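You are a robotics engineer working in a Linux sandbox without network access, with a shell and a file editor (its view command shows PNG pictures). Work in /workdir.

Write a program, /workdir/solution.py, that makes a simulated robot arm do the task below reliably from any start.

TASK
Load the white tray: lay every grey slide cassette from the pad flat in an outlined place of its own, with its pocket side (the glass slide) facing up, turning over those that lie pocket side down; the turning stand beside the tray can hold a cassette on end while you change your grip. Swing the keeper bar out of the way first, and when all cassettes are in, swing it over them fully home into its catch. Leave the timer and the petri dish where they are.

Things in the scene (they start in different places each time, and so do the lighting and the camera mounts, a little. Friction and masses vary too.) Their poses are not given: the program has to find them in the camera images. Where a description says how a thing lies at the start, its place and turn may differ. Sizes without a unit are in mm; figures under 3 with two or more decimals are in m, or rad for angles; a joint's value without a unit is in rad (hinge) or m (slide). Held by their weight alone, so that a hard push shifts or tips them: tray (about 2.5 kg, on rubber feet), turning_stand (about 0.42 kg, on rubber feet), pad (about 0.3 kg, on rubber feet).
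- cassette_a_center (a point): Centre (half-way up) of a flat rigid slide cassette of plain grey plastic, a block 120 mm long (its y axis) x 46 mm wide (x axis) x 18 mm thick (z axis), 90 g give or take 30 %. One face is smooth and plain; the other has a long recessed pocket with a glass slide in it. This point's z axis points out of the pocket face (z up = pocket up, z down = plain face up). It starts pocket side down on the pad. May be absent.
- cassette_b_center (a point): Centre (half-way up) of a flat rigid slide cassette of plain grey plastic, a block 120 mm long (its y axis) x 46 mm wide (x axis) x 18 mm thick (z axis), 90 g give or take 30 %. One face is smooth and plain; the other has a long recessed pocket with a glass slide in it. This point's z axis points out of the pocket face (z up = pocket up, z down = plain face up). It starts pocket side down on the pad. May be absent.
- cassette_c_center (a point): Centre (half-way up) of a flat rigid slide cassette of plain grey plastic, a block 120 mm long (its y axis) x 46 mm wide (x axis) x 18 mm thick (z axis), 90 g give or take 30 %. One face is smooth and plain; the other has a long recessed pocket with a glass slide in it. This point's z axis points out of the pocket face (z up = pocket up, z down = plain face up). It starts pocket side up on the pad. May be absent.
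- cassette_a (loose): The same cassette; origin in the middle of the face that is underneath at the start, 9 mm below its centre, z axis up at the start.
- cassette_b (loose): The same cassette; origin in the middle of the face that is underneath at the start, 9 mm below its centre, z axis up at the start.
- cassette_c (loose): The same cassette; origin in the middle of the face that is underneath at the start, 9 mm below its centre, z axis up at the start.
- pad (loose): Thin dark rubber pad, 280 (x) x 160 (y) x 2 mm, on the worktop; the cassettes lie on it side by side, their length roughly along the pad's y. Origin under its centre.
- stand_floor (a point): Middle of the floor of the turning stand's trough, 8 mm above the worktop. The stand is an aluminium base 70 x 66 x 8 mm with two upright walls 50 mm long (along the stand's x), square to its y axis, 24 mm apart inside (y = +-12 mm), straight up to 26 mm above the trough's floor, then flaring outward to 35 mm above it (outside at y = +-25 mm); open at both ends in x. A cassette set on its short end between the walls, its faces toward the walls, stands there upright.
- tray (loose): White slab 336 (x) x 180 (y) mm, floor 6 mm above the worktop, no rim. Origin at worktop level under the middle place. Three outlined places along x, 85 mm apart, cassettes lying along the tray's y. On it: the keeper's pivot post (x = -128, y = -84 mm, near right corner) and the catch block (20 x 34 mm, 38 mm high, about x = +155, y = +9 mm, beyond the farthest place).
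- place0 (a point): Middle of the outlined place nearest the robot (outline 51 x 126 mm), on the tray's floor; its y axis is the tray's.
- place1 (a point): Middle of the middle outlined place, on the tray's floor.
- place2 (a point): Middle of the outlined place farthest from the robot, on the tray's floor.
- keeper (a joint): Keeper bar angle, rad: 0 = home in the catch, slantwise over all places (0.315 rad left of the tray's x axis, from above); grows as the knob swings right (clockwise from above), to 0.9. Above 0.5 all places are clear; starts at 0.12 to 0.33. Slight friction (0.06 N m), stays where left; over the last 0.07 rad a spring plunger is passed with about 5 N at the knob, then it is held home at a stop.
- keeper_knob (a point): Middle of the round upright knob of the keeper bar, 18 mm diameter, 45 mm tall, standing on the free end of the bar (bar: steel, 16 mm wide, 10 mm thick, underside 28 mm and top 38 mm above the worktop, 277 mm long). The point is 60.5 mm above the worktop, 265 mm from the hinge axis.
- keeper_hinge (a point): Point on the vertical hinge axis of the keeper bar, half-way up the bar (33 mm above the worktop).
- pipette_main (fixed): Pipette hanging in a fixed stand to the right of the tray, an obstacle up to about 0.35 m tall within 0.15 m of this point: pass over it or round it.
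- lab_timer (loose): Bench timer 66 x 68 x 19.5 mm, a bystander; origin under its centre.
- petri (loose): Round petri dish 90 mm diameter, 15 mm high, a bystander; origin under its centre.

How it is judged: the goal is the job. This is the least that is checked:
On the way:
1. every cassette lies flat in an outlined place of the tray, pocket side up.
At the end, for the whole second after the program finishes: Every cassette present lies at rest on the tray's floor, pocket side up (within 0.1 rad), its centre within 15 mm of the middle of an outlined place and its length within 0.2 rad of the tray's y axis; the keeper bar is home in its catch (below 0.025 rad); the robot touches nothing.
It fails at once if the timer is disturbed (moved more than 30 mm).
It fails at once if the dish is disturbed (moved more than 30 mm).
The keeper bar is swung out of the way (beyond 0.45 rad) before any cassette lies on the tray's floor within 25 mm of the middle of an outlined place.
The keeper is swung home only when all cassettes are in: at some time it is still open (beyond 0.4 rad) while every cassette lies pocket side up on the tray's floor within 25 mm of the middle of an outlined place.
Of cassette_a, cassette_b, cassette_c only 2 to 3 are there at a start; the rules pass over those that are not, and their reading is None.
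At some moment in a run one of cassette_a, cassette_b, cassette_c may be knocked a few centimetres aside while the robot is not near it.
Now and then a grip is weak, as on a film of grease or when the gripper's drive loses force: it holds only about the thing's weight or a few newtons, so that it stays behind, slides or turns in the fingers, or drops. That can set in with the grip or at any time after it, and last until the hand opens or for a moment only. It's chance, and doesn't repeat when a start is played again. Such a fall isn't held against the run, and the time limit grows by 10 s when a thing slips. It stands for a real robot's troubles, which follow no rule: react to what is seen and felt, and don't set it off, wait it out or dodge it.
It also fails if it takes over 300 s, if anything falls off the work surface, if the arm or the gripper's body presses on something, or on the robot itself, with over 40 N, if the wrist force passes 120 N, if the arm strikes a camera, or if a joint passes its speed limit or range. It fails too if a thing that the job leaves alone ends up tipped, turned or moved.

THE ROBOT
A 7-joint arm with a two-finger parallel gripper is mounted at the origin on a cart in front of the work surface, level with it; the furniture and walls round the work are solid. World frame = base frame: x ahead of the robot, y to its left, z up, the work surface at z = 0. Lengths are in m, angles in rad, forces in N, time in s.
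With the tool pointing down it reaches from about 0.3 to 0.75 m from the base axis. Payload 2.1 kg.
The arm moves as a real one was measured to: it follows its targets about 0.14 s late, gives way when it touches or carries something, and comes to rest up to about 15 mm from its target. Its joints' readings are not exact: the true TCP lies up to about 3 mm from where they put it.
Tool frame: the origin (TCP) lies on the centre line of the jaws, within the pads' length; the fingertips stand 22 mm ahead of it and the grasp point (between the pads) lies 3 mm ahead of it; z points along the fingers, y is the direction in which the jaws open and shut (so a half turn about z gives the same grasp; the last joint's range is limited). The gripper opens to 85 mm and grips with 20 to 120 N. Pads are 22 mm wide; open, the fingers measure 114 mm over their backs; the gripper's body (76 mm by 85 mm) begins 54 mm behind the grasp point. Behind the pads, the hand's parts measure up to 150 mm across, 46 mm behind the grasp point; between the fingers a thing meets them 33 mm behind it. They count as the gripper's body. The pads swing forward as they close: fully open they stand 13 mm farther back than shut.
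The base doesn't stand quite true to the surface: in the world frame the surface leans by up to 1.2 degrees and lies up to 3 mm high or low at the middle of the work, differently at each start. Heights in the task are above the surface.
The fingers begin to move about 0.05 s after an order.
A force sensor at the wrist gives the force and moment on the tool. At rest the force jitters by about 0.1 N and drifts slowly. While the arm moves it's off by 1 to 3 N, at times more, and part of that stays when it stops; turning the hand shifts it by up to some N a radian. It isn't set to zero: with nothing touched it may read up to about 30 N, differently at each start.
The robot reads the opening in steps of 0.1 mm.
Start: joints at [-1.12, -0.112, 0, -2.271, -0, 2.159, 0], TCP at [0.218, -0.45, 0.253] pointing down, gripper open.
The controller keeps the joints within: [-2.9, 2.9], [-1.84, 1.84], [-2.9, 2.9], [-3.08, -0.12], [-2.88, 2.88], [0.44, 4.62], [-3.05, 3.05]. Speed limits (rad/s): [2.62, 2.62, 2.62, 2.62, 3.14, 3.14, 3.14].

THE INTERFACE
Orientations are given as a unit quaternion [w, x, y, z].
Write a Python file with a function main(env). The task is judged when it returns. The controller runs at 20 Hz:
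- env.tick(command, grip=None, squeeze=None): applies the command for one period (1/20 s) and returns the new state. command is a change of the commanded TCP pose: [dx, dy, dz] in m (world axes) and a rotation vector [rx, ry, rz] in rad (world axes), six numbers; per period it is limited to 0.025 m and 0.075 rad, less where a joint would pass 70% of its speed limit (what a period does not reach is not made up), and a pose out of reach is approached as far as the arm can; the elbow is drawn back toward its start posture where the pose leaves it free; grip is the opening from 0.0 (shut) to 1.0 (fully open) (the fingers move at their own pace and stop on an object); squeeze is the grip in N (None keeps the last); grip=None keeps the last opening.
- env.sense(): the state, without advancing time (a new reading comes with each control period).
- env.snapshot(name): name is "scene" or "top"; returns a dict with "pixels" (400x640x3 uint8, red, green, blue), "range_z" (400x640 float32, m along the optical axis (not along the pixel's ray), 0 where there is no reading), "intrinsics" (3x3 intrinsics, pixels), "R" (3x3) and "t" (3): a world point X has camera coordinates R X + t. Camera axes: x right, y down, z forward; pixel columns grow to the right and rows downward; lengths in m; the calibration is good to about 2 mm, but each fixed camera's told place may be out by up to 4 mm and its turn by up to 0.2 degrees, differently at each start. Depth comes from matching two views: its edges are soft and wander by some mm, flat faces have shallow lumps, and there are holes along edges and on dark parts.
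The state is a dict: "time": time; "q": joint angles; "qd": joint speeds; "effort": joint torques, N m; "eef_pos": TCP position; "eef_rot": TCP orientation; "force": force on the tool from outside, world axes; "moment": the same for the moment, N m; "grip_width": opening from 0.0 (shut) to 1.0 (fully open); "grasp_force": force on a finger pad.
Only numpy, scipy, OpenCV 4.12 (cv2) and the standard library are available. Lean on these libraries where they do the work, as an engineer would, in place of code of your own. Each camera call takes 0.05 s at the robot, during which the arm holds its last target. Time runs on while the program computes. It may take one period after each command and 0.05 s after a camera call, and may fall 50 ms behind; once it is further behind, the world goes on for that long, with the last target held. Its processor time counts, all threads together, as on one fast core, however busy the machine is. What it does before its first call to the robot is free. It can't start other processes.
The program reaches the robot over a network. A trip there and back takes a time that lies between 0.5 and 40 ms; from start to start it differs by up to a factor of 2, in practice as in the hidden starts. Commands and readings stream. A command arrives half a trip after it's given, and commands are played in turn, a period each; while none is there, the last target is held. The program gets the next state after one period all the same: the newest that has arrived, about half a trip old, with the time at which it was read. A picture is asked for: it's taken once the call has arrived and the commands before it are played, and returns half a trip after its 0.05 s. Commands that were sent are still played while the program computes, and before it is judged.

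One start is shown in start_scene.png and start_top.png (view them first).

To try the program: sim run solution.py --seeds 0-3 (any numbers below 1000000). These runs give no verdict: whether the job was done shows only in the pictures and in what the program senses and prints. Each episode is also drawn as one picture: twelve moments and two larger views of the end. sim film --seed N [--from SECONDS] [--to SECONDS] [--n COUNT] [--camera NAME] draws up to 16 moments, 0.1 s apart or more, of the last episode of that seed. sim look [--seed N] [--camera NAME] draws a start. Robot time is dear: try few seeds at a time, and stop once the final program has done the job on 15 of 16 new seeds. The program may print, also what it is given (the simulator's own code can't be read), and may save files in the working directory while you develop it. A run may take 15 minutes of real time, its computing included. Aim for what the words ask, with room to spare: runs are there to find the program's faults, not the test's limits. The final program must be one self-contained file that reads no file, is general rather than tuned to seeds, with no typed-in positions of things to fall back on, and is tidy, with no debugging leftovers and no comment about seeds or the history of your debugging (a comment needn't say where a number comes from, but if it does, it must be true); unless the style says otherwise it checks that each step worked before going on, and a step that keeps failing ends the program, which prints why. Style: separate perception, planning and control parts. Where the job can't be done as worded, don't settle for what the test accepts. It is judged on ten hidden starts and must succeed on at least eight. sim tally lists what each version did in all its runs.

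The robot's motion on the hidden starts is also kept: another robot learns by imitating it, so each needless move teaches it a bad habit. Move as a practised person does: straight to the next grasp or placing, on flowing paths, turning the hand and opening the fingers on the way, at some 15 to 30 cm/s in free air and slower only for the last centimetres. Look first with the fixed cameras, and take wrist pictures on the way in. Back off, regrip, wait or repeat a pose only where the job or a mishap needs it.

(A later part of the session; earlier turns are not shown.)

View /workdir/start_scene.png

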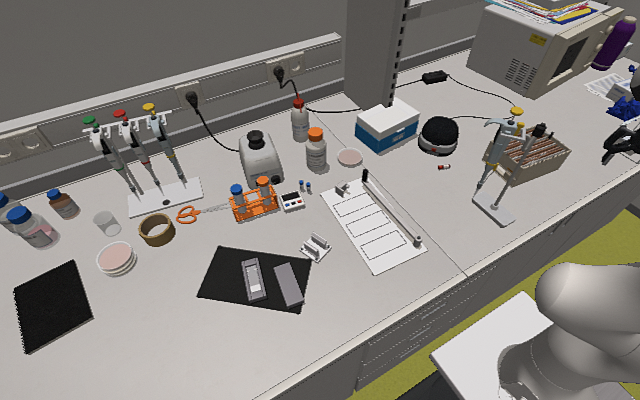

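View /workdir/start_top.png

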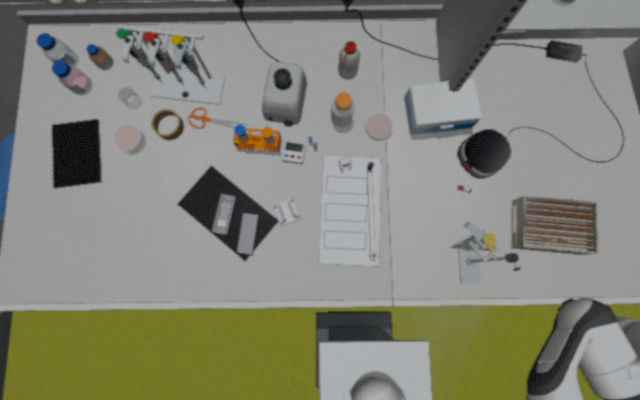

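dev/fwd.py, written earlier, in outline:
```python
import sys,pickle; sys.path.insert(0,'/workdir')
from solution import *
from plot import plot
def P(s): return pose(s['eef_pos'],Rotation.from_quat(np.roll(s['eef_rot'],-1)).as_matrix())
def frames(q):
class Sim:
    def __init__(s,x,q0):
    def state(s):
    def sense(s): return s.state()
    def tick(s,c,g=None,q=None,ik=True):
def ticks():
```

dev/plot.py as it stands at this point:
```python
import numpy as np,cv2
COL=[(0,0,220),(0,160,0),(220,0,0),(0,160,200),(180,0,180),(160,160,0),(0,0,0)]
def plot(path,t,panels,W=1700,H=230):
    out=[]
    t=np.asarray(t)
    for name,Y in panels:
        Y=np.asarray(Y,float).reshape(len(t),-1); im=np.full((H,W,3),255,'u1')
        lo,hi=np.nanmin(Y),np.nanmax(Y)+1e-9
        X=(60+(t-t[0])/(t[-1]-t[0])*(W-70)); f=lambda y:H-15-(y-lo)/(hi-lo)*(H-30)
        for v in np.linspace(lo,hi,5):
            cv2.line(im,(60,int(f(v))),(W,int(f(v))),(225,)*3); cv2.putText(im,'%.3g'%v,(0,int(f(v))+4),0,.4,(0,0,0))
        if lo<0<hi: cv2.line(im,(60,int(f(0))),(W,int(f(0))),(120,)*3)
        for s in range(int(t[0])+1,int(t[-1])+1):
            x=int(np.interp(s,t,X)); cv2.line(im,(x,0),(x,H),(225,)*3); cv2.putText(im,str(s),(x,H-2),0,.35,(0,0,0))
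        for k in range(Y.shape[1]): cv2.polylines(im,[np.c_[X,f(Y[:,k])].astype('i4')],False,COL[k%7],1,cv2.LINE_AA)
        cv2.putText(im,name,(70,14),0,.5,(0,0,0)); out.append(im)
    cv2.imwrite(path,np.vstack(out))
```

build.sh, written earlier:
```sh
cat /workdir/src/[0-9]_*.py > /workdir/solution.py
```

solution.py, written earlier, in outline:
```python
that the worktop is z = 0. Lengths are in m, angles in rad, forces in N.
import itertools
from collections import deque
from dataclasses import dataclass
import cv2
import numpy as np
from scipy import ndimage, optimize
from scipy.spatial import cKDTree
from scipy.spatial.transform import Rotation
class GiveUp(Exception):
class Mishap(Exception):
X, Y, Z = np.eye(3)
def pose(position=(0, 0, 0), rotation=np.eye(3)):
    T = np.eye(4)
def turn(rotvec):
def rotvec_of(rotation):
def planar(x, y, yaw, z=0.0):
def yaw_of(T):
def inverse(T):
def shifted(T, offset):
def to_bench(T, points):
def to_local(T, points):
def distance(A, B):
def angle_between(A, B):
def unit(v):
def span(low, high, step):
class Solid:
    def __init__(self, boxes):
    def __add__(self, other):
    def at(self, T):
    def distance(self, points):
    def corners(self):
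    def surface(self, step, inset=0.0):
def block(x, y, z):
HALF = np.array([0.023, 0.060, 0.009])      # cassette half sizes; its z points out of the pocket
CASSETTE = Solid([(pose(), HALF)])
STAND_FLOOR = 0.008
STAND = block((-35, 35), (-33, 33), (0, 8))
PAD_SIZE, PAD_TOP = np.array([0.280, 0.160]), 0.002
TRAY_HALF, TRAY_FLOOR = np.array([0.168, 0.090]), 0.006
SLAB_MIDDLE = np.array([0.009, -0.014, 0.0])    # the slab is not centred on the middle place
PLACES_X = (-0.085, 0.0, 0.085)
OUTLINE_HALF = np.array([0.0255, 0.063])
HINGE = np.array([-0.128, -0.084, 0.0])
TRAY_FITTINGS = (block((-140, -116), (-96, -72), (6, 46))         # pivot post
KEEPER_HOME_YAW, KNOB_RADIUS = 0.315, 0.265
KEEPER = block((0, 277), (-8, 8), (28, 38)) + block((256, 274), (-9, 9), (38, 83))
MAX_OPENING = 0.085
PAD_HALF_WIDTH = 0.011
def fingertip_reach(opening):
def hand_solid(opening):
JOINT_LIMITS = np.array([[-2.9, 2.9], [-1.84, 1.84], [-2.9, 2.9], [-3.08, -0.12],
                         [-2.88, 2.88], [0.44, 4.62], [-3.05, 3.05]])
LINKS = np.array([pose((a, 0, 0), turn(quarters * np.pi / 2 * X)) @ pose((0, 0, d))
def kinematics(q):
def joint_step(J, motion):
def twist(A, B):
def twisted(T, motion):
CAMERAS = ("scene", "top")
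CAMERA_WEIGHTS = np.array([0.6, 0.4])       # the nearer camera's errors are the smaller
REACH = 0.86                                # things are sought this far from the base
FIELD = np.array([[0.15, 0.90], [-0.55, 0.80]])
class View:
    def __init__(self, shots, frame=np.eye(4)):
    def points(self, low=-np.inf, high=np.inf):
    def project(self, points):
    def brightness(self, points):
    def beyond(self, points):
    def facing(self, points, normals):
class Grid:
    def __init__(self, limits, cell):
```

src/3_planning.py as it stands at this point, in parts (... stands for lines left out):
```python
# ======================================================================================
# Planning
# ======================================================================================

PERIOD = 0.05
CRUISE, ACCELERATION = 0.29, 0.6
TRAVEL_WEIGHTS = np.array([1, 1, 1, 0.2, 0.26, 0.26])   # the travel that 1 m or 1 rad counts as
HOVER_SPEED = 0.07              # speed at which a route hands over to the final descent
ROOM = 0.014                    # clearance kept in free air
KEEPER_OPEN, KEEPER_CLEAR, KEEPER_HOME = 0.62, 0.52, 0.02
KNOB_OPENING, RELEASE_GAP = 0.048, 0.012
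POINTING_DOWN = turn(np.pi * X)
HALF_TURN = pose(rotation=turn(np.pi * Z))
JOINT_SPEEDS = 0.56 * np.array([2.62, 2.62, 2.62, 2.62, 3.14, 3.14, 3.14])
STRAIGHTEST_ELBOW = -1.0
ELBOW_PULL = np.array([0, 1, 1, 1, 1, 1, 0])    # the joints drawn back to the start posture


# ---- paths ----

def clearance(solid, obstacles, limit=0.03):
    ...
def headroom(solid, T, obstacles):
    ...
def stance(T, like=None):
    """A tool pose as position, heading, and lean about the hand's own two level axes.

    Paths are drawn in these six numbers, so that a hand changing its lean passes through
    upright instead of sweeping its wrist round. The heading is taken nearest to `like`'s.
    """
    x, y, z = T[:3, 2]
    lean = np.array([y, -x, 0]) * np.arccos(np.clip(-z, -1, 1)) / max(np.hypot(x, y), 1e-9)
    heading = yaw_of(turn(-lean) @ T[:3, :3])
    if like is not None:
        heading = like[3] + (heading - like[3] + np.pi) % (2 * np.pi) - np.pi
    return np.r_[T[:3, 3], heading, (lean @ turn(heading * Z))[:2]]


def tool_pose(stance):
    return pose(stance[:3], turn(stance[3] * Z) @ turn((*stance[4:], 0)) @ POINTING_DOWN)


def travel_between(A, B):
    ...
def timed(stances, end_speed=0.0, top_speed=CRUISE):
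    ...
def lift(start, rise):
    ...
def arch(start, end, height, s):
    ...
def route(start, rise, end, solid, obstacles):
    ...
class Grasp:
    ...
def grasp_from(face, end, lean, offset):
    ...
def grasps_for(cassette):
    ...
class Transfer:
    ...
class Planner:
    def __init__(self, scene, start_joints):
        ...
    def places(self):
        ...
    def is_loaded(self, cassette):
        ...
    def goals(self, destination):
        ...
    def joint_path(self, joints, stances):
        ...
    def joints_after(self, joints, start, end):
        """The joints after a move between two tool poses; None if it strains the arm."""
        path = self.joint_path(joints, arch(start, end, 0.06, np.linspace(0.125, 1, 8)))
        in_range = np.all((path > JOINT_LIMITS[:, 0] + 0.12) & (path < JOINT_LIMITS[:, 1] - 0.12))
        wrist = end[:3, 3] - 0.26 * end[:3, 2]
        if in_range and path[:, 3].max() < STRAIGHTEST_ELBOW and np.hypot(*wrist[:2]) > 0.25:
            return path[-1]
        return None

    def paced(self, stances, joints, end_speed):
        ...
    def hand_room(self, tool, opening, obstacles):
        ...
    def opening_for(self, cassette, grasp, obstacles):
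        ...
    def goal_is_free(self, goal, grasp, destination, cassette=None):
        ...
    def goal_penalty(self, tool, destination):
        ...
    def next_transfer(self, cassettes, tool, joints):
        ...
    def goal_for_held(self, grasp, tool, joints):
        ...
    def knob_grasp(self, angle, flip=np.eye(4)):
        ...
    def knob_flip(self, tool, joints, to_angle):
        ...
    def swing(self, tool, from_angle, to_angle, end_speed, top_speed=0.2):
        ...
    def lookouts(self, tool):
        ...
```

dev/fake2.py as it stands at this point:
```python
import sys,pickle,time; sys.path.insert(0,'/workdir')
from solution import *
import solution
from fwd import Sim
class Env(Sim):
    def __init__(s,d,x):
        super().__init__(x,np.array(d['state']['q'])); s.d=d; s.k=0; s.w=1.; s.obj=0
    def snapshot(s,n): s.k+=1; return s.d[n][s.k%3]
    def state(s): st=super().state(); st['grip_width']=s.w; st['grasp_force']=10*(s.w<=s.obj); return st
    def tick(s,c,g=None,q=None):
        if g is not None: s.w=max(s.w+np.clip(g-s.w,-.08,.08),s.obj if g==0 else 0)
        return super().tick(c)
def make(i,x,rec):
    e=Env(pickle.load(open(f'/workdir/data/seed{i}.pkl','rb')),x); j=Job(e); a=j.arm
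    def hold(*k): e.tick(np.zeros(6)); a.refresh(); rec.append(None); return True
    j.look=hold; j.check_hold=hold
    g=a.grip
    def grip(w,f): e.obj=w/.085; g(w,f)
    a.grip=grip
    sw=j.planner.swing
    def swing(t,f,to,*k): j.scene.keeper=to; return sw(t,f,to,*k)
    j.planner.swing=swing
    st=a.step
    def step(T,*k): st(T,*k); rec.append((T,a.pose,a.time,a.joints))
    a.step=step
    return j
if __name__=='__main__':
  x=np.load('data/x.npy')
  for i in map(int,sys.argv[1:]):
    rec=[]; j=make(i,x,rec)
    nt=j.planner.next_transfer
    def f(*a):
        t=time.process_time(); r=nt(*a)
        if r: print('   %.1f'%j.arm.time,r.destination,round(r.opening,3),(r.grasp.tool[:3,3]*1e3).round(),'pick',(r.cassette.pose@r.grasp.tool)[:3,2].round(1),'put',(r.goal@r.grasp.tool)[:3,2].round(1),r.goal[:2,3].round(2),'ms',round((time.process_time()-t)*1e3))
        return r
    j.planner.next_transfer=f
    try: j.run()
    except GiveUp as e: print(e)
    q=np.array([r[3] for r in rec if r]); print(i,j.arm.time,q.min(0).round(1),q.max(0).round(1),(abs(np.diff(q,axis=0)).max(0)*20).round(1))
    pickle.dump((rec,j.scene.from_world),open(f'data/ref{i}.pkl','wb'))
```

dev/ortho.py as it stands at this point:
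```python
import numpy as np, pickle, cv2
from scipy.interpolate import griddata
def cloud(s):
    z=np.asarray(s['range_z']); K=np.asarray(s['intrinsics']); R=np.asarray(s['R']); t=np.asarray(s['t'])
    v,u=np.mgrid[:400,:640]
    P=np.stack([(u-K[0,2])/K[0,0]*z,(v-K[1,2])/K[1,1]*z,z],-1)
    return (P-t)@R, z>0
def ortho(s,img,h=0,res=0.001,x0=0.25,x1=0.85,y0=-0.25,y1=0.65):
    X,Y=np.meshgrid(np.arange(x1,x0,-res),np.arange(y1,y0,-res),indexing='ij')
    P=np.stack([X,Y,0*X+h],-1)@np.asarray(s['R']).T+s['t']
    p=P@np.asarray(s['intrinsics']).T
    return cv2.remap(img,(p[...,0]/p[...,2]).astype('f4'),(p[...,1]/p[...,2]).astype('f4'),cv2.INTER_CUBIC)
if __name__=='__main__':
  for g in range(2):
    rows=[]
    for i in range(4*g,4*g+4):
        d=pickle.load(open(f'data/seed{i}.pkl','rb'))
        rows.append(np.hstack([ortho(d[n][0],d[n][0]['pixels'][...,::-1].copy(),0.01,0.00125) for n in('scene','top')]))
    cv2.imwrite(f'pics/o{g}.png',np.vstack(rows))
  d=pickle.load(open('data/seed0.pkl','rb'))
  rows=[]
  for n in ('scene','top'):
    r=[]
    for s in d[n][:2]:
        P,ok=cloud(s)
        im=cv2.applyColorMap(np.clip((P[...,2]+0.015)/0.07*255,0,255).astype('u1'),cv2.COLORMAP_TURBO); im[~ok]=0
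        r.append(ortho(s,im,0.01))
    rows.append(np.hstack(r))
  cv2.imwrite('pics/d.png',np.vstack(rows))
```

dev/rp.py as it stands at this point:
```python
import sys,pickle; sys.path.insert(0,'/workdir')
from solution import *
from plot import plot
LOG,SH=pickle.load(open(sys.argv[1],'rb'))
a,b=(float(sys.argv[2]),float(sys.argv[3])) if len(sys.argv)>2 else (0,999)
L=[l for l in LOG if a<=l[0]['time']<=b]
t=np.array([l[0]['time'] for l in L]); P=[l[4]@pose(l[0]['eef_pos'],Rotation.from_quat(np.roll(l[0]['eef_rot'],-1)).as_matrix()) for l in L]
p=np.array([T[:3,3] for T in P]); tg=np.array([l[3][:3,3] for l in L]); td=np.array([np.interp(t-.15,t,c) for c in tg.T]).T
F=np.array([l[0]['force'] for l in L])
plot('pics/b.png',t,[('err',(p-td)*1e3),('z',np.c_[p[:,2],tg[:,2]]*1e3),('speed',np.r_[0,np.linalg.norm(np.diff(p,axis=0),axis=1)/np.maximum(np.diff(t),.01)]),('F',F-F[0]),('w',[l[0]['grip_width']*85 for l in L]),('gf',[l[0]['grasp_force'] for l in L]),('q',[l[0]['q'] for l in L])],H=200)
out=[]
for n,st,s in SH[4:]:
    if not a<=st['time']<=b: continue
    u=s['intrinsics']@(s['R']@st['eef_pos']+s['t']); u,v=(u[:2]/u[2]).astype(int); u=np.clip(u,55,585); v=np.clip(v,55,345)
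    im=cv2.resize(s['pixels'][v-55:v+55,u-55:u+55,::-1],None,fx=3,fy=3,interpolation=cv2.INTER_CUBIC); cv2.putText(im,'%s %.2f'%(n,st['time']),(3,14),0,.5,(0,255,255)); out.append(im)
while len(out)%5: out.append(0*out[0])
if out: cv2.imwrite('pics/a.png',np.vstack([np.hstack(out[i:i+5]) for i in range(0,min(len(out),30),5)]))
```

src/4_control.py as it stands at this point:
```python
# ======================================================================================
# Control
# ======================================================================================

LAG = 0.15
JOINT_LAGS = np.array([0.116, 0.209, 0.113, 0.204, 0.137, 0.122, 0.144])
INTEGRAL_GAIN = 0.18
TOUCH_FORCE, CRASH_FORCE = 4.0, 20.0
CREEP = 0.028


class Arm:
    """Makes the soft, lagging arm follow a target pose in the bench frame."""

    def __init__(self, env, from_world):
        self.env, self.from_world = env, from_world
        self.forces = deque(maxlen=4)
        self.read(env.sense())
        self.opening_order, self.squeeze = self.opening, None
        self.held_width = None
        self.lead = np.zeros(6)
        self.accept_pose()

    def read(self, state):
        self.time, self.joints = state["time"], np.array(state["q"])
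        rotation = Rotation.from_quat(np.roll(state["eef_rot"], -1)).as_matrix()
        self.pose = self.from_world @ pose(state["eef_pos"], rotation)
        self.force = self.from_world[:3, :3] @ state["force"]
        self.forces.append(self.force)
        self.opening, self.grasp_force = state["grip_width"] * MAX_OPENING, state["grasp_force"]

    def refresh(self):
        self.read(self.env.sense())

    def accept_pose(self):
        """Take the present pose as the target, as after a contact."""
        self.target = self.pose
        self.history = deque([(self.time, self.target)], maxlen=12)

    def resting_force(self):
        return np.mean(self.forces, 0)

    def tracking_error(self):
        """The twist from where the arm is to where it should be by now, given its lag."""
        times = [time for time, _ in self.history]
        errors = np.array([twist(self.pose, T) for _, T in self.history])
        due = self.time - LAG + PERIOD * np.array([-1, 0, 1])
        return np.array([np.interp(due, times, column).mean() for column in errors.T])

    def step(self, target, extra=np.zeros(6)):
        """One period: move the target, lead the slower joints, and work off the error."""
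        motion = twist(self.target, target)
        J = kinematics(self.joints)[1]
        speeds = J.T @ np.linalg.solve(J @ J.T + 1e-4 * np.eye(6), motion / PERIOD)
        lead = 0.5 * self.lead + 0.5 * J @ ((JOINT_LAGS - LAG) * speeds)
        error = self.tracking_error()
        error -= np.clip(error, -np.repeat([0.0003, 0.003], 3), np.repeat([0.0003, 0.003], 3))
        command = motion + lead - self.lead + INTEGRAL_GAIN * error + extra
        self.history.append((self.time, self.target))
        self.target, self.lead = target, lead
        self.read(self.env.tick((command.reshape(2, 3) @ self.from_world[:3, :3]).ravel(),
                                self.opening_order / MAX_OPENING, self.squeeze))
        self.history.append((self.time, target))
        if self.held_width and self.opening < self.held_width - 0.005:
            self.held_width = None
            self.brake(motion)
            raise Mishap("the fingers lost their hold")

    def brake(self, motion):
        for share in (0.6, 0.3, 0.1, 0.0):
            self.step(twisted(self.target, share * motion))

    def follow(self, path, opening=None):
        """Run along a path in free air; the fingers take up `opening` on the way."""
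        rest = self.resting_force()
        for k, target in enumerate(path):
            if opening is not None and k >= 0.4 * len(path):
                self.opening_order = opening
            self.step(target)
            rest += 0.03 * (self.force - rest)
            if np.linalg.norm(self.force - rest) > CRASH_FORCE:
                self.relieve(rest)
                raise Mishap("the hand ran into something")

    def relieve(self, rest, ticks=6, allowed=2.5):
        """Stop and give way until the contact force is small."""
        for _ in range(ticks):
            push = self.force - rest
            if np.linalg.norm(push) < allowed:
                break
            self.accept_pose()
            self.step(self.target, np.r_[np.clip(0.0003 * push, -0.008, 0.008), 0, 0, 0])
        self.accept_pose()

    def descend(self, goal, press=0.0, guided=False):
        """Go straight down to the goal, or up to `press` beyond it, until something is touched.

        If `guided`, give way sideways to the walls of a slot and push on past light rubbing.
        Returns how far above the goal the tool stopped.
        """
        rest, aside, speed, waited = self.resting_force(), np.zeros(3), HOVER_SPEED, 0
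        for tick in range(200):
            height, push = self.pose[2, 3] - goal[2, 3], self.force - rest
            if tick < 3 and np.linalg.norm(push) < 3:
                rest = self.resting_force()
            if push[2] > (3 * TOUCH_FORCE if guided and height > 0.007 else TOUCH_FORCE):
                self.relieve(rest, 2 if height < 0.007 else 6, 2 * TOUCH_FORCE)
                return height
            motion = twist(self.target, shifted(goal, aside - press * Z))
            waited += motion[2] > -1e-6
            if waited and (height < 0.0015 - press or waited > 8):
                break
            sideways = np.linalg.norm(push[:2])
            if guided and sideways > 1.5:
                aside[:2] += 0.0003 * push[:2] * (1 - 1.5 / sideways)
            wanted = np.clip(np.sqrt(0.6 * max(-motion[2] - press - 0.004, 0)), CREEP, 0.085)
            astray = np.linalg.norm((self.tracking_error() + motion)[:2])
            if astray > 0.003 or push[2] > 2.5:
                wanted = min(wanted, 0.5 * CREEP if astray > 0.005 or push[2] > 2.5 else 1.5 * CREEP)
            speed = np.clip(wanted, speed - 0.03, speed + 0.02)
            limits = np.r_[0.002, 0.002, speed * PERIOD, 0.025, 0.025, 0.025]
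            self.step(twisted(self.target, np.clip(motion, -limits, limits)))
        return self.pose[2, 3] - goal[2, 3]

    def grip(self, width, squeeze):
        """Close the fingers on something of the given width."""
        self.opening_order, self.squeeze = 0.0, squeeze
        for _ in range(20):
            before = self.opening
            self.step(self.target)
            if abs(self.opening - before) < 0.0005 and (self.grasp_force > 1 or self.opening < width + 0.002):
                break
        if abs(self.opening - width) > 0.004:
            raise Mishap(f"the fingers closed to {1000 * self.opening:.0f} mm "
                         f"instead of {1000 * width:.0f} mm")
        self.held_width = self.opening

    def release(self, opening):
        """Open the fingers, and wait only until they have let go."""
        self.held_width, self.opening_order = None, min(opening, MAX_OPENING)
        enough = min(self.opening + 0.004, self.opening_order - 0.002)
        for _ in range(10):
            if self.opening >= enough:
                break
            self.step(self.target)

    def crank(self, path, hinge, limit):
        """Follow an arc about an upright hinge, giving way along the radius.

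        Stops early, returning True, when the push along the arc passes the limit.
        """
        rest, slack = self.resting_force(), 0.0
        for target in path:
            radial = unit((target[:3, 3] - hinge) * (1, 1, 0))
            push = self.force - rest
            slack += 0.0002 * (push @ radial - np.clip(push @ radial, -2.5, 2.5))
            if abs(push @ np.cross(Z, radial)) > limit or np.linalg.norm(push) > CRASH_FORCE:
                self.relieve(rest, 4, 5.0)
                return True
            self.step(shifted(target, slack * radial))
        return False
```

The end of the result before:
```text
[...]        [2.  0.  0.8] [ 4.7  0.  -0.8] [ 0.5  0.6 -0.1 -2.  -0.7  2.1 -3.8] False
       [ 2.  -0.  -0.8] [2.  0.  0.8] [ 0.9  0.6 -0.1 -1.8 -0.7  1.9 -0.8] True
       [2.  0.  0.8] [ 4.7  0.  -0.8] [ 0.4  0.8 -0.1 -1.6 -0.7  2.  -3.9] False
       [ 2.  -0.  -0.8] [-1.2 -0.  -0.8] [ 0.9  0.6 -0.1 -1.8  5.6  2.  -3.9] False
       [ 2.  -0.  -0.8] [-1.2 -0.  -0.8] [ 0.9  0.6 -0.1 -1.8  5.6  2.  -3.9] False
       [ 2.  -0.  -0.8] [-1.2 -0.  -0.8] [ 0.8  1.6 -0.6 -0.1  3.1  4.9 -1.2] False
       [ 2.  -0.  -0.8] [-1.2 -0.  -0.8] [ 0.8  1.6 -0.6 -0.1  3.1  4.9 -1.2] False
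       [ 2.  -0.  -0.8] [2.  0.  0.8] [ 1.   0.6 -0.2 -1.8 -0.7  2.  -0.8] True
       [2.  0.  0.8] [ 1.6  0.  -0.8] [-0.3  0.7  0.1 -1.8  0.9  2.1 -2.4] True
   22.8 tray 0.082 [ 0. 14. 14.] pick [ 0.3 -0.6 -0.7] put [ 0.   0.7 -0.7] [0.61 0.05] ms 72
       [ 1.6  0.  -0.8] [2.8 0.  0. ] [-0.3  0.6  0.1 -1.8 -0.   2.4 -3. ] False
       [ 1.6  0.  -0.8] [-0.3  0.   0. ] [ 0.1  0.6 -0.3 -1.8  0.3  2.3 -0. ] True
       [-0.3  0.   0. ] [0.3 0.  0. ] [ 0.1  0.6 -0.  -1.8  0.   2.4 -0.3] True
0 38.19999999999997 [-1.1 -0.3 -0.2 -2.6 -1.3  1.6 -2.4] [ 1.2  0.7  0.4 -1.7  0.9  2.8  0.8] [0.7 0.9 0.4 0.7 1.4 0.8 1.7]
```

```bash
cd /workdir; python3 - <<'E'
p='src/3_planning.py'; s=open(p).read()
s=s.replace("""as position, heading, and lean about the hand's own two level axes.

    Paths are drawn in these six numbers, so that a hand changing its lean passes through
    upright instead of sweeping its wrist round. The heading is taken nearest to `like`'s.""","""as position, heading, and lean about the bench's x and y axes.

    Paths are drawn in these six numbers, so that the wrist goes as straight as the fingers
    do instead of sweeping round them. The heading is taken nearest to `like`'s.""")
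s=s.replace("heading, (lean @ turn(heading * Z))[:2]]","heading, lean[:2]]").replace("turn(stance[3] * Z) @ turn((*stance[4:], 0)) @ POINTING_DOWN","turn((*stance[4:], 0)) @ turn(stance[3] * Z) @ POINTING_DOWN")
s=s.replace("0.2, 0.26, 0.26]","0.2, 0.25, 0.25]")
s=s.replace("""        if in_range and path[:, 3].max() < STRAIGHTEST_ELBOW and np.hypot(*wrist[:2]) > 0.25:""","""        bent = path[:, 3].max() < STRAIGHTEST_ELBOW and path[:, 5].max() < STRAIGHTEST_WRIST
        if in_range and bent and np.hypot(*wrist[:2]) > 0.25:""").replace("STRAIGHTEST_ELBOW = -1.0","STRAIGHTEST_ELBOW, STRAIGHTEST_WRIST = -1.0, 3.15")
open(p,'w').write(s)
E
sh dev/build.sh; export OMP_NUM_THREADS=1 OPENBLAS_NUM_THREADS=1; python3 dev/fake2.py 0 1 2 3 4 5 6 7
cat > dev/tune.py <<'E'
import sys,pickle; sys.path.insert(0,'/workdir')
from solution import *
from fwd import Sim,P,KQ,DQ
from plot import plot
from multiprocessing import Pool
np.set_printoptions(precision=3,suppress=True,linewidth=200)
x=np.load('data/x.npy'); q0=np.array(pickle.load(open('data/seed0.pkl','rb'))['state']['q'])
R=[]
for i in(3,):
    rec,fw=pickle.load(open(f'data/ref{i}.pkl','rb')); R.append([None if r is None else inverse(fw)@r[0] for r in rec])
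def run(p,ref,x=x):
    lag,kd,kf,ki0,ki1,kp,ka,sm,dx,kfast=p
    s=Sim(x,q0); st=s.state(); T=P(st); hist=[T]*8; lead=np.zeros(6); sg=np.zeros(7); vq=np.zeros(7); E=[];V=[]; pe=np.zeros(6); tgt=T
    for n in ref:
        if n is None: st=s.tick(np.zeros(6)); hist.append(tgt); continue
        m=twist(tgt,n); J=kinematics(st['q'])[1]; qd=joint_step(J,m/.05); acc=(qd-vq)/.05; vq=qd
        sg=np.clip(sg+qd*.05/.004,-1,1)
        K=np.diag(KQ)+J.T@(np.repeat([310,24],3)[:,None]*J)
        tau=kd*np.array([2.1,4.2,6.2,5.7,2.4,2.5,.9])*qd+dx*J.T@(np.repeat([25,2.9],3)*(m/.05))+kf*np.array([1.1,1.2,.65,.95,1.2,.25,.45])*sg+ka*J[:3].T@J[:3]@acc
        new=J@np.linalg.solve(K,tau)-(lag-.06)*m/.05
        new=sm*lead+(1-sm)*new
        C=P(st); er=np.array([twist(C,h) for h in hist[-8:]]); due=7-(lag/.05)+np.array([-1,0,1])
        e=np.array([np.interp(due,np.arange(8),c).mean() for c in er.T])
        v=np.linalg.norm(twist(hist[-4],hist[-2])*TRAVEL_WEIGHTS)/.1
        E.append(e);V.append(v)
        g=ki1+(ki0-ki1)*np.exp(-v/kfast)
        st=s.tick(m+new-lead+g*e+kp*(e-pe)); pe=e; lead=new; tgt=n; hist.append(n)
    return np.array(E),np.array(V)
x2=x.copy(); x2[11:18]*=.65; x2[4:11]*=1.15
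def cost(p):
    c=0
    for xx in(x,x2):
        E,V=run(p,R[0],xx); e=np.linalg.norm(E*np.array([1,1,1,.1,.1,.1]),axis=1)*1e3; c+=np.sqrt(np.mean(e**2*np.where(V<.1,3,.5)))
    return c/2
if __name__=='__main__':
    p=np.array([.15,1,.7,.12,.06,.2,2,.4,1,.1]); sig=np.array([.015,.15,.2,.04,.03,.2,1.5,.15,.2,.04]); rng=np.random.default_rng(0)
    with Pool(4) as pool:
        for it in range(9):
            S=np.abs(p+sig*rng.standard_normal((28,10))); S[0]=p; c=np.array(pool.map(cost,S)); o=np.argsort(c)[:6]; p=S[o].mean(0); sig=.6*sig+.4*S[o].std(0); print(c[0],c[o[0]],p,flush=True)
    E,V=run(p,R[0]); plot('pics/b.png',np.arange(len(V))*.05,[('e',E[:,:3]*1e3),('r',E[:,3:]),('v',V)])
    print('no ff',cost([.15,0,0,.1,.05,0,0,1,0,.1]),'old-like',cost([.15,0,0,.18,.18,0,0,1,0,.1]))
E
time python3 dev/tune.py
```

View /workdir/pics/b.png

```text
   6.5 tray 0.066 [ 0.  0. 12.] pick [-0.  0. -1.] put [ 0.  0. -1.] [0.44 0.05] ms 29
   14.2 stand 0.066 [  0.  14. -14.] pick [ 0.7 -0.  -0.7] put [ 0.3 -0.6 -0.7] [0.51 0.3 ] ms 20
   22.6 tray 0.082 [ 0. 14. 14.] pick [-0.3  0.6 -0.7] put [-0.  -0.7 -0.7] [0.53 0.05] ms 10
0 36.90000000000004 [-1.1 -0.3 -0.3 -2.7 -1.3  1.6 -2.3] [ 1.3  0.7  0.4 -1.7  0.9  2.9  2.2] [0.7 0.9 0.4 0.7 1.5 0.7 1.9]
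   6.3 tray 0.066 [ 0.  0. 12.] pick [-0.  0. -1.] put [ 0.  0. -1.] [0.44 0.06] ms 32
   13.4 stand 0.061 [  0.  14. -14.] pick [ 0.7  0.  -0.7] put [ 0.4 -0.6 -0.7] [0.47 0.25] ms 44
   22.4 tray 0.082 [ 0. 14. 14.] pick [-0.4  0.6 -0.7] put [-0.  -0.7 -0.7] [0.53 0.06] ms 15
   29.3 stand 0.066 [  0.  14. -14.] pick [ 0.7  0.1 -0.7] put [ 0.4 -0.6 -0.7] [0.47 0.25] ms 17
   37.2 tray 0.082 [ 0. 14. 14.] pick [-0.4  0.6 -0.7] put [-0.  -0.7 -0.7] [0.61 0.06] ms 11
1 51.39999999999922 [-1.1 -0.3 -0.5 -2.6 -1.8  1.6 -2.5] [ 1.3  0.8  0.4 -1.6  0.7  2.9  2.6] [0.8 0.8 0.5 0.6 1.7 0.9 1.9]
   5.8 tray 0.066 [ 0.  0. 12.] pick [ 0.  0. -1.] put [ 0.  0. -1.] [ 0.5  -0.01] ms 84
   14.0 stand 0.054 [  0. -14. -14.] pick [-0.7 -0.1 -0.7] put [ 0.3 -0.6 -0.7] [0.51 0.2 ] ms 74
   21.4 tray 0.082 [  0. -14.  14.] pick [-0.3  0.6 -0.7] put [-0.1 -0.7 -0.7] [ 0.58 -0.02] ms 13
   29.1 stand 0.066 [  0.  14. -14.] pick [ 0.7  0.  -0.7] put [ 0.3 -0.6 -0.7] [0.51 0.2 ] ms 19
   37.1 tray 0.082 [ 0. 14. 14.] pick [-0.3  0.6 -0.7] put [-0.1 -0.7 -0.7] [ 0.66 -0.03] ms 11
2 51.29999999999922 [-1.1 -0.2 -0.4 -2.4 -1.9  1.5 -2.5] [ 0.9  0.9  0.3 -1.4  0.8  2.8  2.6] [0.7 0.9 0.4 0.7 1.7 0.9 1.8]
   6.2 stand 0.057 [  0. -14. -14.] pick [-0.7 -0.  -0.7] put [ 0.3 -0.7 -0.7] [0.46 0.2 ] ms 33
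   13.6 tray 0.082 [  0. -14.  14.] pick [-0.3  0.7 -0.7] put [ 0.  -0.7 -0.7] [0.45 0.05] ms 27
   21.4 tray 0.066 [ 0.  0. 12.] pick [-0.  0. -1.] put [ 0.  0. -1.] [0.53 0.05] ms 23
3 34.95000000000015 [-1.1 -0.3 -0.2 -2.4 -0.9  1.7 -0.3] [ 0.9  0.7  0.4 -1.7  0.9  2.7  2.7] [0.7 1.  0.3 0.6 1.8 0.9 1.8]
   6.6 tray 0.066 [ 0.  0. 12.] pick [-0. -0. -1.] put [ 0.  0. -1.] [0.46 0.04] ms 25
   13.7 stand 0.066 [  0.  14. -14.] pick [ 0.7 -0.1 -0.7] put [ 0.5 -0.5 -0.7] [0.55 0.23] ms 16
   22.1 tray 0.082 [ 0. 14. 14.] pick [-0.5  0.5 -0.7] put [ 0.  -0.7 -0.7] [0.54 0.05] ms 10
4 36.05000000000009 [-1.1 -0.3 -0.3 -2.6 -1.4  1.6 -2.4] [ 1.1  0.7  0.4 -1.6  0.6  2.9  2.3] [0.8 0.8 0.4 0.8 1.6 1.  1.7]
   6.4 tray 0.066 [ 0.  0. 12.] pick [ 0.  0. -1.] put [ 0.  0. -1.] [ 0.48 -0.03] ms 28
   13.4 stand 0.066 [  0. -14. -14.] pick [-0.7  0.3 -0.7] put [ 0.2 -0.7 -0.7] [0.45 0.13] ms 10
   20.6 tray 0.082 [  0. -14.  14.] pick [-0.2  0.7 -0.7] put [-0.  -0.7 -0.7] [ 0.56 -0.03] ms 10
5 34.85000000000016 [-1.1 -0.2 -0.2 -2.5 -1.   1.7 -0.3] [ 0.6  0.8  0.3 -1.5  0.9  2.8  2.6] [0.7 1.  0.3 0.8 1.9 1.  1.8]
   6.5 tray 0.066 [ 0.  0. 12.] pick [-0. -0. -1.] put [ 0.  0. -1.] [0.53 0.05] ms 33
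   14.1 stand 0.066 [  0.  14. -14.] pick [ 0.7 -0.  -0.7] put [ 0.5 -0.5 -0.7] [0.56 0.24] ms 16
   21.8 tray 0.082 [ 0. 14. 14.] pick [-0.5  0.5 -0.7] put [ 0.  -0.7 -0.7] [0.61 0.06] ms 10
6 36.10000000000009 [-1.1 -0.3 -0.4 -2.5 -1.7  1.6 -2.4] [ 1.   0.8  0.4 -1.5  0.5  3.   2.5] [0.8 0.8 0.5 0.8 1.8 1.  1.8]
   6.0 stand 0.061 [  0. -14. -14.] pick [-0.7 -0.  -0.7] put [ 0.4 -0.6 -0.7] [0.42 0.21] ms 16
   13.9 tray 0.082 [  0. -14.  14.] pick [-0.4  0.6 -0.7] put [-0.  -0.7 -0.7] [ 0.47 -0.06] ms 14
   22.0 stand 0.066 [  0. -14. -14.] pick [-0.7 -0.  -0.7] put [ 0.4 -0.6 -0.7] [0.42 0.21] ms 12
   29.9 tray 0.082 [  0. -14.  14.] pick [-0.4  0.6 -0.7] put [-0.  -0.7 -0.7] [ 0.56 -0.07] ms 10
7 44.44999999999961 [-1.1 -0.2 -0.3 -2.5 -1.1  1.6 -0.4] [ 0.8  0.9  0.3 -1.4  0.8  2.5  2.6] [0.7 0.9 0.4 0.9 1.8 1.1 1.8]
3.960363246637955 3.035683030302007 [0.149 0.989 0.589 0.118 0.045 0.358 2.389 0.413 0.799 0.106]
3.0122470449821623 3.0122470449821623 [0.155 0.98  0.578 0.15  0.042 0.44  1.776 0.42  0.827 0.097]
2.9560868062449877 2.7862575161559247 [0.157 1.049 0.565 0.141 0.036 0.468 1.679 0.39  0.771 0.098]
2.8591709504428398 2.8591709504428398 [0.161 1.084 0.586 0.149 0.047 0.566 1.665 0.433 0.809 0.118]
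2.8283846622974185 2.735867346839113 [0.163 1.095 0.567 0.137 0.044 0.642 1.804 0.42  0.829 0.107]
2.7413539067420967 2.6642778865027545 [0.164 1.089 0.534 0.131 0.045 0.672 1.91  0.421 0.802 0.114]
2.6774323506140405 2.647312685528736 [0.165 1.078 0.572 0.129 0.039 0.728 2.153 0.44  0.764 0.105]
2.6178337656426987 2.5777495089115785 [0.165 1.08  0.541 0.134 0.035 0.819 2.177 0.442 0.739 0.103]
2.5731693717823862 2.5587302005933807 [0.165 1.116 0.548 0.127 0.033 0.871 1.999 0.45  0.738 0.103]
no ff 6.647582030539963 old-like 6.232595136279595

real	2m15.170s
user	7m39.079s
sys	0m0.194s
```

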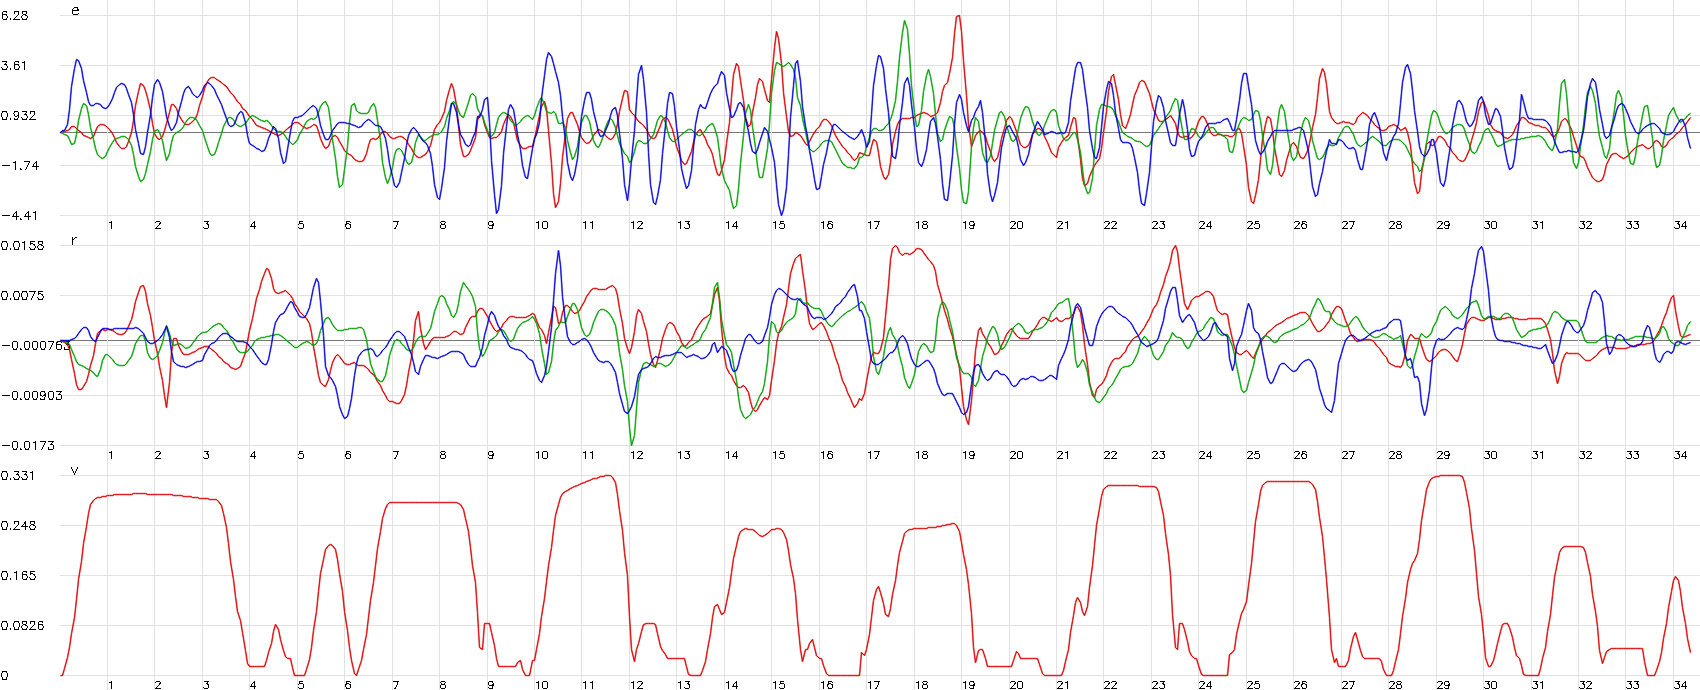

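```bash
cd /workdir; python3 - <<'E'
p='src/4_control.py'; s=open(p).read()
a=s.index("LAG = 0.15"); b=s.index("TOUCH_FORCE,")
s=s[:a]+'''LAG = 0.16
# The arm as springs, dampers and friction, fitted to recorded motion.
JOINT_STIFFNESS = np.array([40, 30, 50, 25, 35, 25, 10])
JOINT_DAMPING = np.array([2.2, 4.4, 6.5, 6.0, 2.5, 2.6, 0.95])
JOINT_FRICTION = np.array([0.6, 0.65, 0.35, 0.5, 0.65, 0.14, 0.25])
TOOL_STIFFNESS, TOOL_DAMPING = np.repeat([310, 24], 3), np.repeat([20, 2.3], 3)
TOOL_MASS = np.repeat([2.0, 0], 3)
'''+s[b:]
s=s.replace("        self.lead = np.zeros(6)\n","        self.lead, self.error, self.velocity = np.zeros((3, 6))\n        self.rubbing = np.zeros(7)      # the way each joint last moved, from -1 to 1\n")
a=s.index("    def step("); b=s.index("        self.history.append((self.time, self.target))\n        self.target, self.lead")
s=s[:a]+'''    def lead_for(self, velocity):
        """How far the command must run ahead for the arm to lag evenly along its path."""
        J = kinematics(self.joints)[1]
        speeds = joint_step(J, velocity)
        self.rubbing = np.clip(self.rubbing + speeds * PERIOD / 0.004, -1, 1)
        wrench = TOOL_DAMPING * velocity + TOOL_MASS * (velocity - self.velocity) / PERIOD
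        torque = JOINT_DAMPING * speeds + JOINT_FRICTION * self.rubbing + J.T @ wrench
        stiffness = np.diag(JOINT_STIFFNESS) + J.T @ (TOOL_STIFFNESS[:, None] * J)
        return J @ np.linalg.solve(stiffness, torque) - 0.1 * velocity

    def step(self, target, extra=np.zeros(6)):
        """One period: move the target, with feed-forward and a PI loop on the tracking error."""
        motion, error = twist(self.target, target), self.tracking_error()
        lead = 0.45 * self.lead + 0.55 * self.lead_for(motion / PERIOD)
        integral_gain = 0.04 + 0.10 * np.exp(-np.linalg.norm(self.velocity * TRAVEL_WEIGHTS) / 0.1)
        command = motion + lead - self.lead + 0.5 * (error - self.error) + integral_gain * error + extra
        self.error, self.velocity = error, motion / PERIOD
'''+s[b:]
s=s.replace("if abs(self.opening - width) > 0.004:","if not -0.006 < self.opening - width < 0.003:")
open(p,'w').write(s)
E
sh dev/build.sh; python3 dev/mk.py; sim run dev/traced.py --seeds 0-1
```

```text
seed 0: ran (32.4 s, 1.55 s of it while the program computed)
  peaks (forces smoothed over 0.04 s; joint_speed as a share of its limit): {'wrist_N': 14.4, 'joint_speed': 0.57}
  printed:
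      start 0.64 k=0.177 st=[509.9 301.4] 22 [437.7 540.8  11. ] -90 z-1.00 | [352.3 374.8  11. ] 94 z1.00 tray [527.8  45.7] -0.4
      4.66-5.46 descend h=0.5 off=[ 0.3 -1.5]
      5.81-7.01 crank False
      7.16-7.16 update k=0.651 st=[509.9 301.4] 22 [437.7 540.8  11. ] -90 z-1.00 | [352.3 374.8  11. ] 94 z1.00
      7.16-7.16 next_transfer tray open 66 g=[ 0.   0.  11.9] from [352.3 374.8  11. ]
      10.27-10.27 update k=0.651 st=[509.9 301.4] 22 [437.7 540.8  11. ] -90 z-1.00 | [352.3 374.8  11. ] 94 z1.00
      10.27-10.92 descend h=1.2 off=[-0.5 -0.8]
      13.47-13.47 held_pose same ev=(150, 11) d=[4.9 0.4 1.9]
      13.47-14.28 descend h=0.5 off=[-1.3  0.4]
      14.43-14.43 update k=0.651 st=[509.9 301.4] 22 [437.7 540.8  11. ] -90 z-1.00 | [441.4  46.7  15. ] 180 z1.00
      14.43-14.43 next_transfer stand open 66 g=[  0.   13.9 -14. ] from [437.7 540.8  11. ]
      17.67-17.67 update k=0.620 st=[509.9 301.4] 22 [437.7 540.8  11. ] -90 z-1.00 | [441.4  46.7  15. ] 180 z1.00
      17.67-18.37 descend h=0.6 off=[-0.8 -1.6]
      21.17-21.17 held_pose None ev=(13, 9) d=[-1.5  0.3 -1.9]
    21.2 s: the cassette has shifted in the fingers
      21.27-21.27 held_pose None ev=(101, 21) d=[-1.8  4.1 -1.7]
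      21.50-21.50 held_pose None ev=(10, 12) d=[ 0.7 -2.   2.3]
    21.5 s: the cassette has shifted in the fingers
      21.61-21.61 held_pose same ev=(108, 16) d=[-1.7 -1.7  1.6]
      21.87-21.87 held_pose None ev=(10, 11) d=[-1.9 -2.   3.3]
    21.9 s: the cassette has shifted in the fingers
      21.98-21.98 held_pose None ev=(110, 20) d=[-1.1 -1.1  0.9]
      22.26-22.26 held_pose same ev=(15, 6) d=[ 0.4 -2.8  1.7]
      22.26-23.06 descend h=1.6 off=[ 0.7 -0.9]
      23.16-23.16 next_transfer tray open 82 g=[ 0.  13.9 14. ] from [510.7 300.3  68. ]
      25.22-25.22 update k=0.670 st=[509.9 301.4] 22 [441.4  46.7  15. ] 180 z1.00
    25.2 s: the cassette is not where it was
      25.49-25.49 update k=0.640 st=[509.9 301.4] 22 [441.4  46.7  15. ] 180 z1.00 | [509.5 298.   68.1] 19 z-0.01
      25.49-25.49 next_transfer tray open 82 g=[ 0.  13.9 14. ] from [509.5 298.   68.1]
      26.10-26.10 update k=0.672 st=[509.9 301.4] 22 [441.4  46.7  15. ] 180 z1.00
    26.1 s: the cassette is not where it was
      26.38-26.38 update k=0.638 st=[509.9 301.4] 22 [441.4  46.7  15. ] 180 z1.00
      29.23-29.23 update k=0.640 st=[509.9 301.4] 22 [441.4  46.7  15. ] 180 z1.00
    29.2 s: a cassette is nowhere to be seen
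      29.42-29.42 update k=0.641 st=[509.9 301.4] 22 [441.4  46.7  15. ] 180 z1.00
      30.95-30.95 update k=0.642 st=[509.9 301.4] 22 [441.4  46.7  15. ] 180 z1.00
    30.9 s: a cassette is nowhere to be seen
    Stopped: too many setbacks in a row, the last: a cassette is nowhere to be seen
    /workdir/data/r_0.45633.pkl
seed 1: stopped at 60.42 s: the program stopped with an error, or used up its computing time (60.42 s, 1.78 s of it while the program computed)
  peaks (forces smoothed over 0.04 s; joint_speed as a share of its limit): {'wrist_N': 17.7, 'joint_speed': 0.56}
  printed:
    Traceback (most recent call last):
      File "/workdir/dev/traced.py", line 1587, in main
        pickle.dump((LOG,SH),open(name,'wb'))
        ~~~~~~~~~~~^^^^^^^^^^^^^^^^^^^^^^^^^^
    OSError: [Errno 27] File too large
      start 0.67 k=0.210 st=[472. 250.] 36 [424.8 425.6  11. ] -84 z-1.00 | [476.  506.1  11. ] -89 z-1.00 | [382.8 337.4  11. ] 91 z1.00 tray [528.9  63.1] -1.2
      4.69-5.44 descend h=1.3 off=[ 0.6 -1.5]
      5.79-6.94 crank False
      7.10-7.10 update k=0.625 st=[472. 250.] 36 [424.8 425.6  11. ] -84 z-1.00 | [476.  506.1  11. ] -89 z-1.00 | [382.8 337.4  11. ] 91 z1.00
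      7.10-7.10 next_transfer tray open 66 g=[ 0.   0.  11.9] from [382.8 337.4  11. ]
      9.91-9.91 update k=0.622 st=[472. 250.] 36 [424.8 425.6  11. ] -84 z-1.00 | [476.  506.1  11. ] -89 z-1.00 | [382.8 337.4  11. ] 91 z1.00
      9.91-10.71 descend h=0.0 off=[-0.2 -0. ]
      13.17-13.17 held_pose same ev=(149, 14) d=[-0.8 -1.3  1.9]
      13.17-14.12 descend h=0.6 off=[-0.6 -0.4]
      14.28-14.28 update k=0.622 st=[472. 250.] 36 [424.8 425.6  11. ] -84 z-1.00 | [476.  506.1  11. ] -89 z-1.00 | [443.3  64.4  15. ] 179 z1.00
      14.28-14.28 next_transfer stand open 61 g=[  0.   13.9 -14. ] from [476.  506.1  11. ]
      17.33-17.33 update k=0.620 st=[472. 250.] 36 [424.8 425.6  11. ] -84 z-1.00 | [476.  506.1  11. ] -89 z-1.00 | [443.3  64.4  15. ] 179 z1.00
      17.33-18.08 descend h=-0.1 off=[-0.9 -0.8]
      20.89-20.89 held_pose None ev=(9, 9) d=[-2.4  3.8 -2.5]
    20.9 s: the cassette has shifted in the fingers
      21.00-21.00 held_pose None ev=(9, 12) d=[ 2.6  1.1 -4.6]
      21.22-21.22 held_pose same ev=(16, 1) d=[-1.6 -0.2  2.1]
      21.22-22.32 descend h=0.3 off=[ 0. -1.]
      22.42-22.42 next_transfer tray open 82 g=[ 0.  13.9 14. ] from [472.  248.9  68. ]
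      24.52-24.52 update k=0.626 st=[472. 250.] 36 [424.8 425.6  11. ] -84 z-1.00 | [443.3  64.4  15. ] 179 z1.00 | [472.  248.9  68. ] 36 z0.00
      24.52-25.23 descend h=1.5 off=[0.3 1.6]
      28.13-28.13 held_pose [  0.1   9.2   0.7 -40.1   0.5   0.6] ev=(134, 5) d=[-2.6  8.6  1.3]
    28.1 s: the cassette has shifted in the fingers
      28.24-28.24 held_pose same ev=(135, 1) d=[-2.6 -0.4 -3.9]
      28.60-28.60 held_pose same ev=(140, 1) d=[-0.7  1.4 -5.5]
      28.60-29.30 descend h=3.5 off=[-1.1 -1.8]
      29.46-29.46 update k=0.626 st=[472. 250.] 36 [424.8 425.6  11. ] -84 z-1.00 | [443.3  64.4  15. ] 179 z1.00 | [527.8  61.2  15. ] -1 z1.00u
      29.46-29.46 next_transfer stand open 66 g=[  0.   13.9 -14. ] from [424.8 425.6  11. ]
      32.38-32.38 update k=0.625 st=[472. 250.] 36 [424.8 425.6  11. ] -84 z-1.00 | [443.3  64.4  15. ] 179 z1.00 | [528.7  54.1  15. ] -1 z1.00
      32.38-33.03 descend h=0.7 off=[-2.5  0.6]
      35.95-35.95 held_pose same ev=(10, 5) d=[-2.2  3.6  0.4]
      35.95-36.85 descend h=1.3 off=[ 0.3 -1.9]
      36.95-36.95 next_transfer tray open 82 g=[ 0.  13.9 14. ] from [472.2 248.   68. ]
      39.01-39.01 update k=0.624 st=[472. 250.] 36 [443.3  64.4  15. ] 179 z1.00 | [528.7  54.1  15. ] -1 z1.00 | [469.2 247.2  67.6] 35 z0.03
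    39.0 s: the cassette is not where it was
      39.28-39.28 update k=0.628 st=[472. 250.] 36 [443.3  64.4  15. ] 179 z1.00 | [528.7  54.1  15. ] -1 z1.00
      42.18-42.18 update k=0.624 st=[472. 250.] 36 [443.3  64.4  15. ] 179 z1.00 | [528.7  54.1  15. ] -1 z1.00 | [471.2 249.2  67.6] 34 z0.01
      42.18-42.18 next_transfer tray open 82 g=[ 0.  13.9 14. ] from [471.2 249.2  67.6]
      44.30-44.30 update k=0.618 st=[472. 250.] 36 [443.3  64.4  15. ] 179 z1.00 | [471.2 249.2  67.6] 34 z0.01 | [508.2  77.1  10.5] 0 z0.99?
      44.30-44.91 descend h=0.8 off=[-0.9  1.6]
      47.87-47.87 held_pose same ev=(129, 1) d=[-2.3  4.8 -1. ]
      47.87-48.67 descend h=3.5 off=[ 1.6 -1.4]
      48.83-48.83 update k=0.618 st=[472. 250.] 36 [443.3  64.4  15. ] 179 z1.00 | [492.3 109.6  10.8] 6 z0.99 | [612.6  59.9  15. ] -1 z1.00u
      48.83-48.83 next_transfer tray open 66 g=[ 0.  48.  11.9] from [492.3 109.6  10.8]
      50.62-50.62 update k=0.618 st=[472. 250.] 36 [443.3  64.4  15. ] 179 z1.00 | [483.8 110.5  11.8] -2 z0.99 | [612.6  59.9  15. ] -1 z1.00u
      50.62-51.38 descend h=3.1 off=[-2.2  0.4]
    51.4 s: the fingers closed to 66 mm instead of 46 mm
      51.69-51.69 update k=0.622 st=[472. 250.] 36 [443.3  64.4  15. ] 179 z1.00 | [483.8 110.5  11.8] -2 z0.99 | [612.6  59.9  15. ] -1 z1.00
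      51.69-51.69 next_transfer tray open 66 g=[ 0.  48.  11.9] from [483.8 110.5  11.8]
      52.32-52.32 update k=0.622 st=[472. 250.] 36 [443.3  64.4  15. ] 179 z1.00 | [477.8 111.1  12.6] -1 z0.99 | [612.6  59.9  15. ] -1 z1.00
      52.32-53.07 descend h=2.4 off=[-2.2 -0.1]
    53.1 s: the fingers closed to 66 mm instead of 46 mm
      53.38-53.38 update k=0.633 st=[472. 250.] 36 [443.3  64.4  15. ] 179 z1.00 | [477.8 111.1  12.6] -1 z0.99 | [612.6  59.9  15. ] -1 z1.00
      53.38-53.38 next_transfer tray open 66 g=[ 0.  32.  11.9] from [477.8 111.1  12.6]
      54.10-54.10 update k=0.633 st=[472. 250.] 36 [443.3  64.4  15. ] 179 z1.00 | [477.8 111.1  12.6] -1 z0.99 | [612.6  59.9  15. ] -1 z1.00
      54.10-54.50 descend h=23.9 off=[ 1.2 -0.4]
    55.0 s: a finger landed on something
      55.22-55.22 update k=0.625 st=[472. 250.] 36 [443.3  64.4  15. ] 179 z1.00 | [479.5 110.6  12.4] -7 z0.99 | [612.6  59.9  15. ] -1 z1.00
      55.22-55.22 next_transfer tray open 66 g=[ 0.  32.  11.9] from [479.5 110.6  12.4]
      55.84-55.84 update k=0.625 st=[472. 250.] 36 [443.3  64.4  15. ] 179 z1.00 | [479.5 110.6  12.4] -7 z0.99 | [612.6  59.9  15. ] -1 z1.00
      55.84-56.59 descend h=7.5 off=[-1.4  0. ]
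    57.1 s: a finger landed on something
      57.31-57.31 update k=0.629 st=[472. 250.] 36 [443.3  64.4  15. ] 179 z1.00 | [479.5 110.6  12.4] -7 z0.99 | [612.6  59.9  15. ] -1 z1.00
      57.31-57.31 next_transfer tray open 66 g=[ 0.  32.  11.9] from [479.5 110.6  12.4]
      57.62-57.62 update k=0.629 st=[472. 250.] 36 [443.3  64.4  15. ] 179 z1.00 | [479.5 110.6  12.4] -7 z0.99 | [612.6  59.9  15. ] -1 z1.00
      57.62-58.23 descend h=7.3 off=[-1.8 -2.3]
    58.7 s: a finger landed on something
      58.94-58.94 update k=0.624 st=[472. 250.] 36 [443.3  64.4  15. ] 179 z1.00 | [479.5 110.6  12.4] -7 z0.99 | [612.6  59.9  15. ] -1 z1.00
      58.94-58.94 next_transfer tray open 66 g=[ 0.  32.  11.9] from [479.5 110.6  12.4]
      59.32-59.32 update k=0.624 st=[472. 250.] 36 [443.3  64.4  15. ] 179 z1.00 | [479.5 110.6  12.4] -7 z0.99 | [612.6  59.9  15. ] -1 z1.00
      59.32-59.92 descend h=7.4 off=[-3.9 -1.1]
    60.4 s: a finger landed on something
    Stopped: too many setbacks in a row, the last: a finger landed on something
    /workdir/data/r_0.48056.pkl
seed 0 drawn, picture: /workdir/pics/film_12_0.png
seed 1 drawn, picture: /workdir/pics/film_12_1.png
2 run
```

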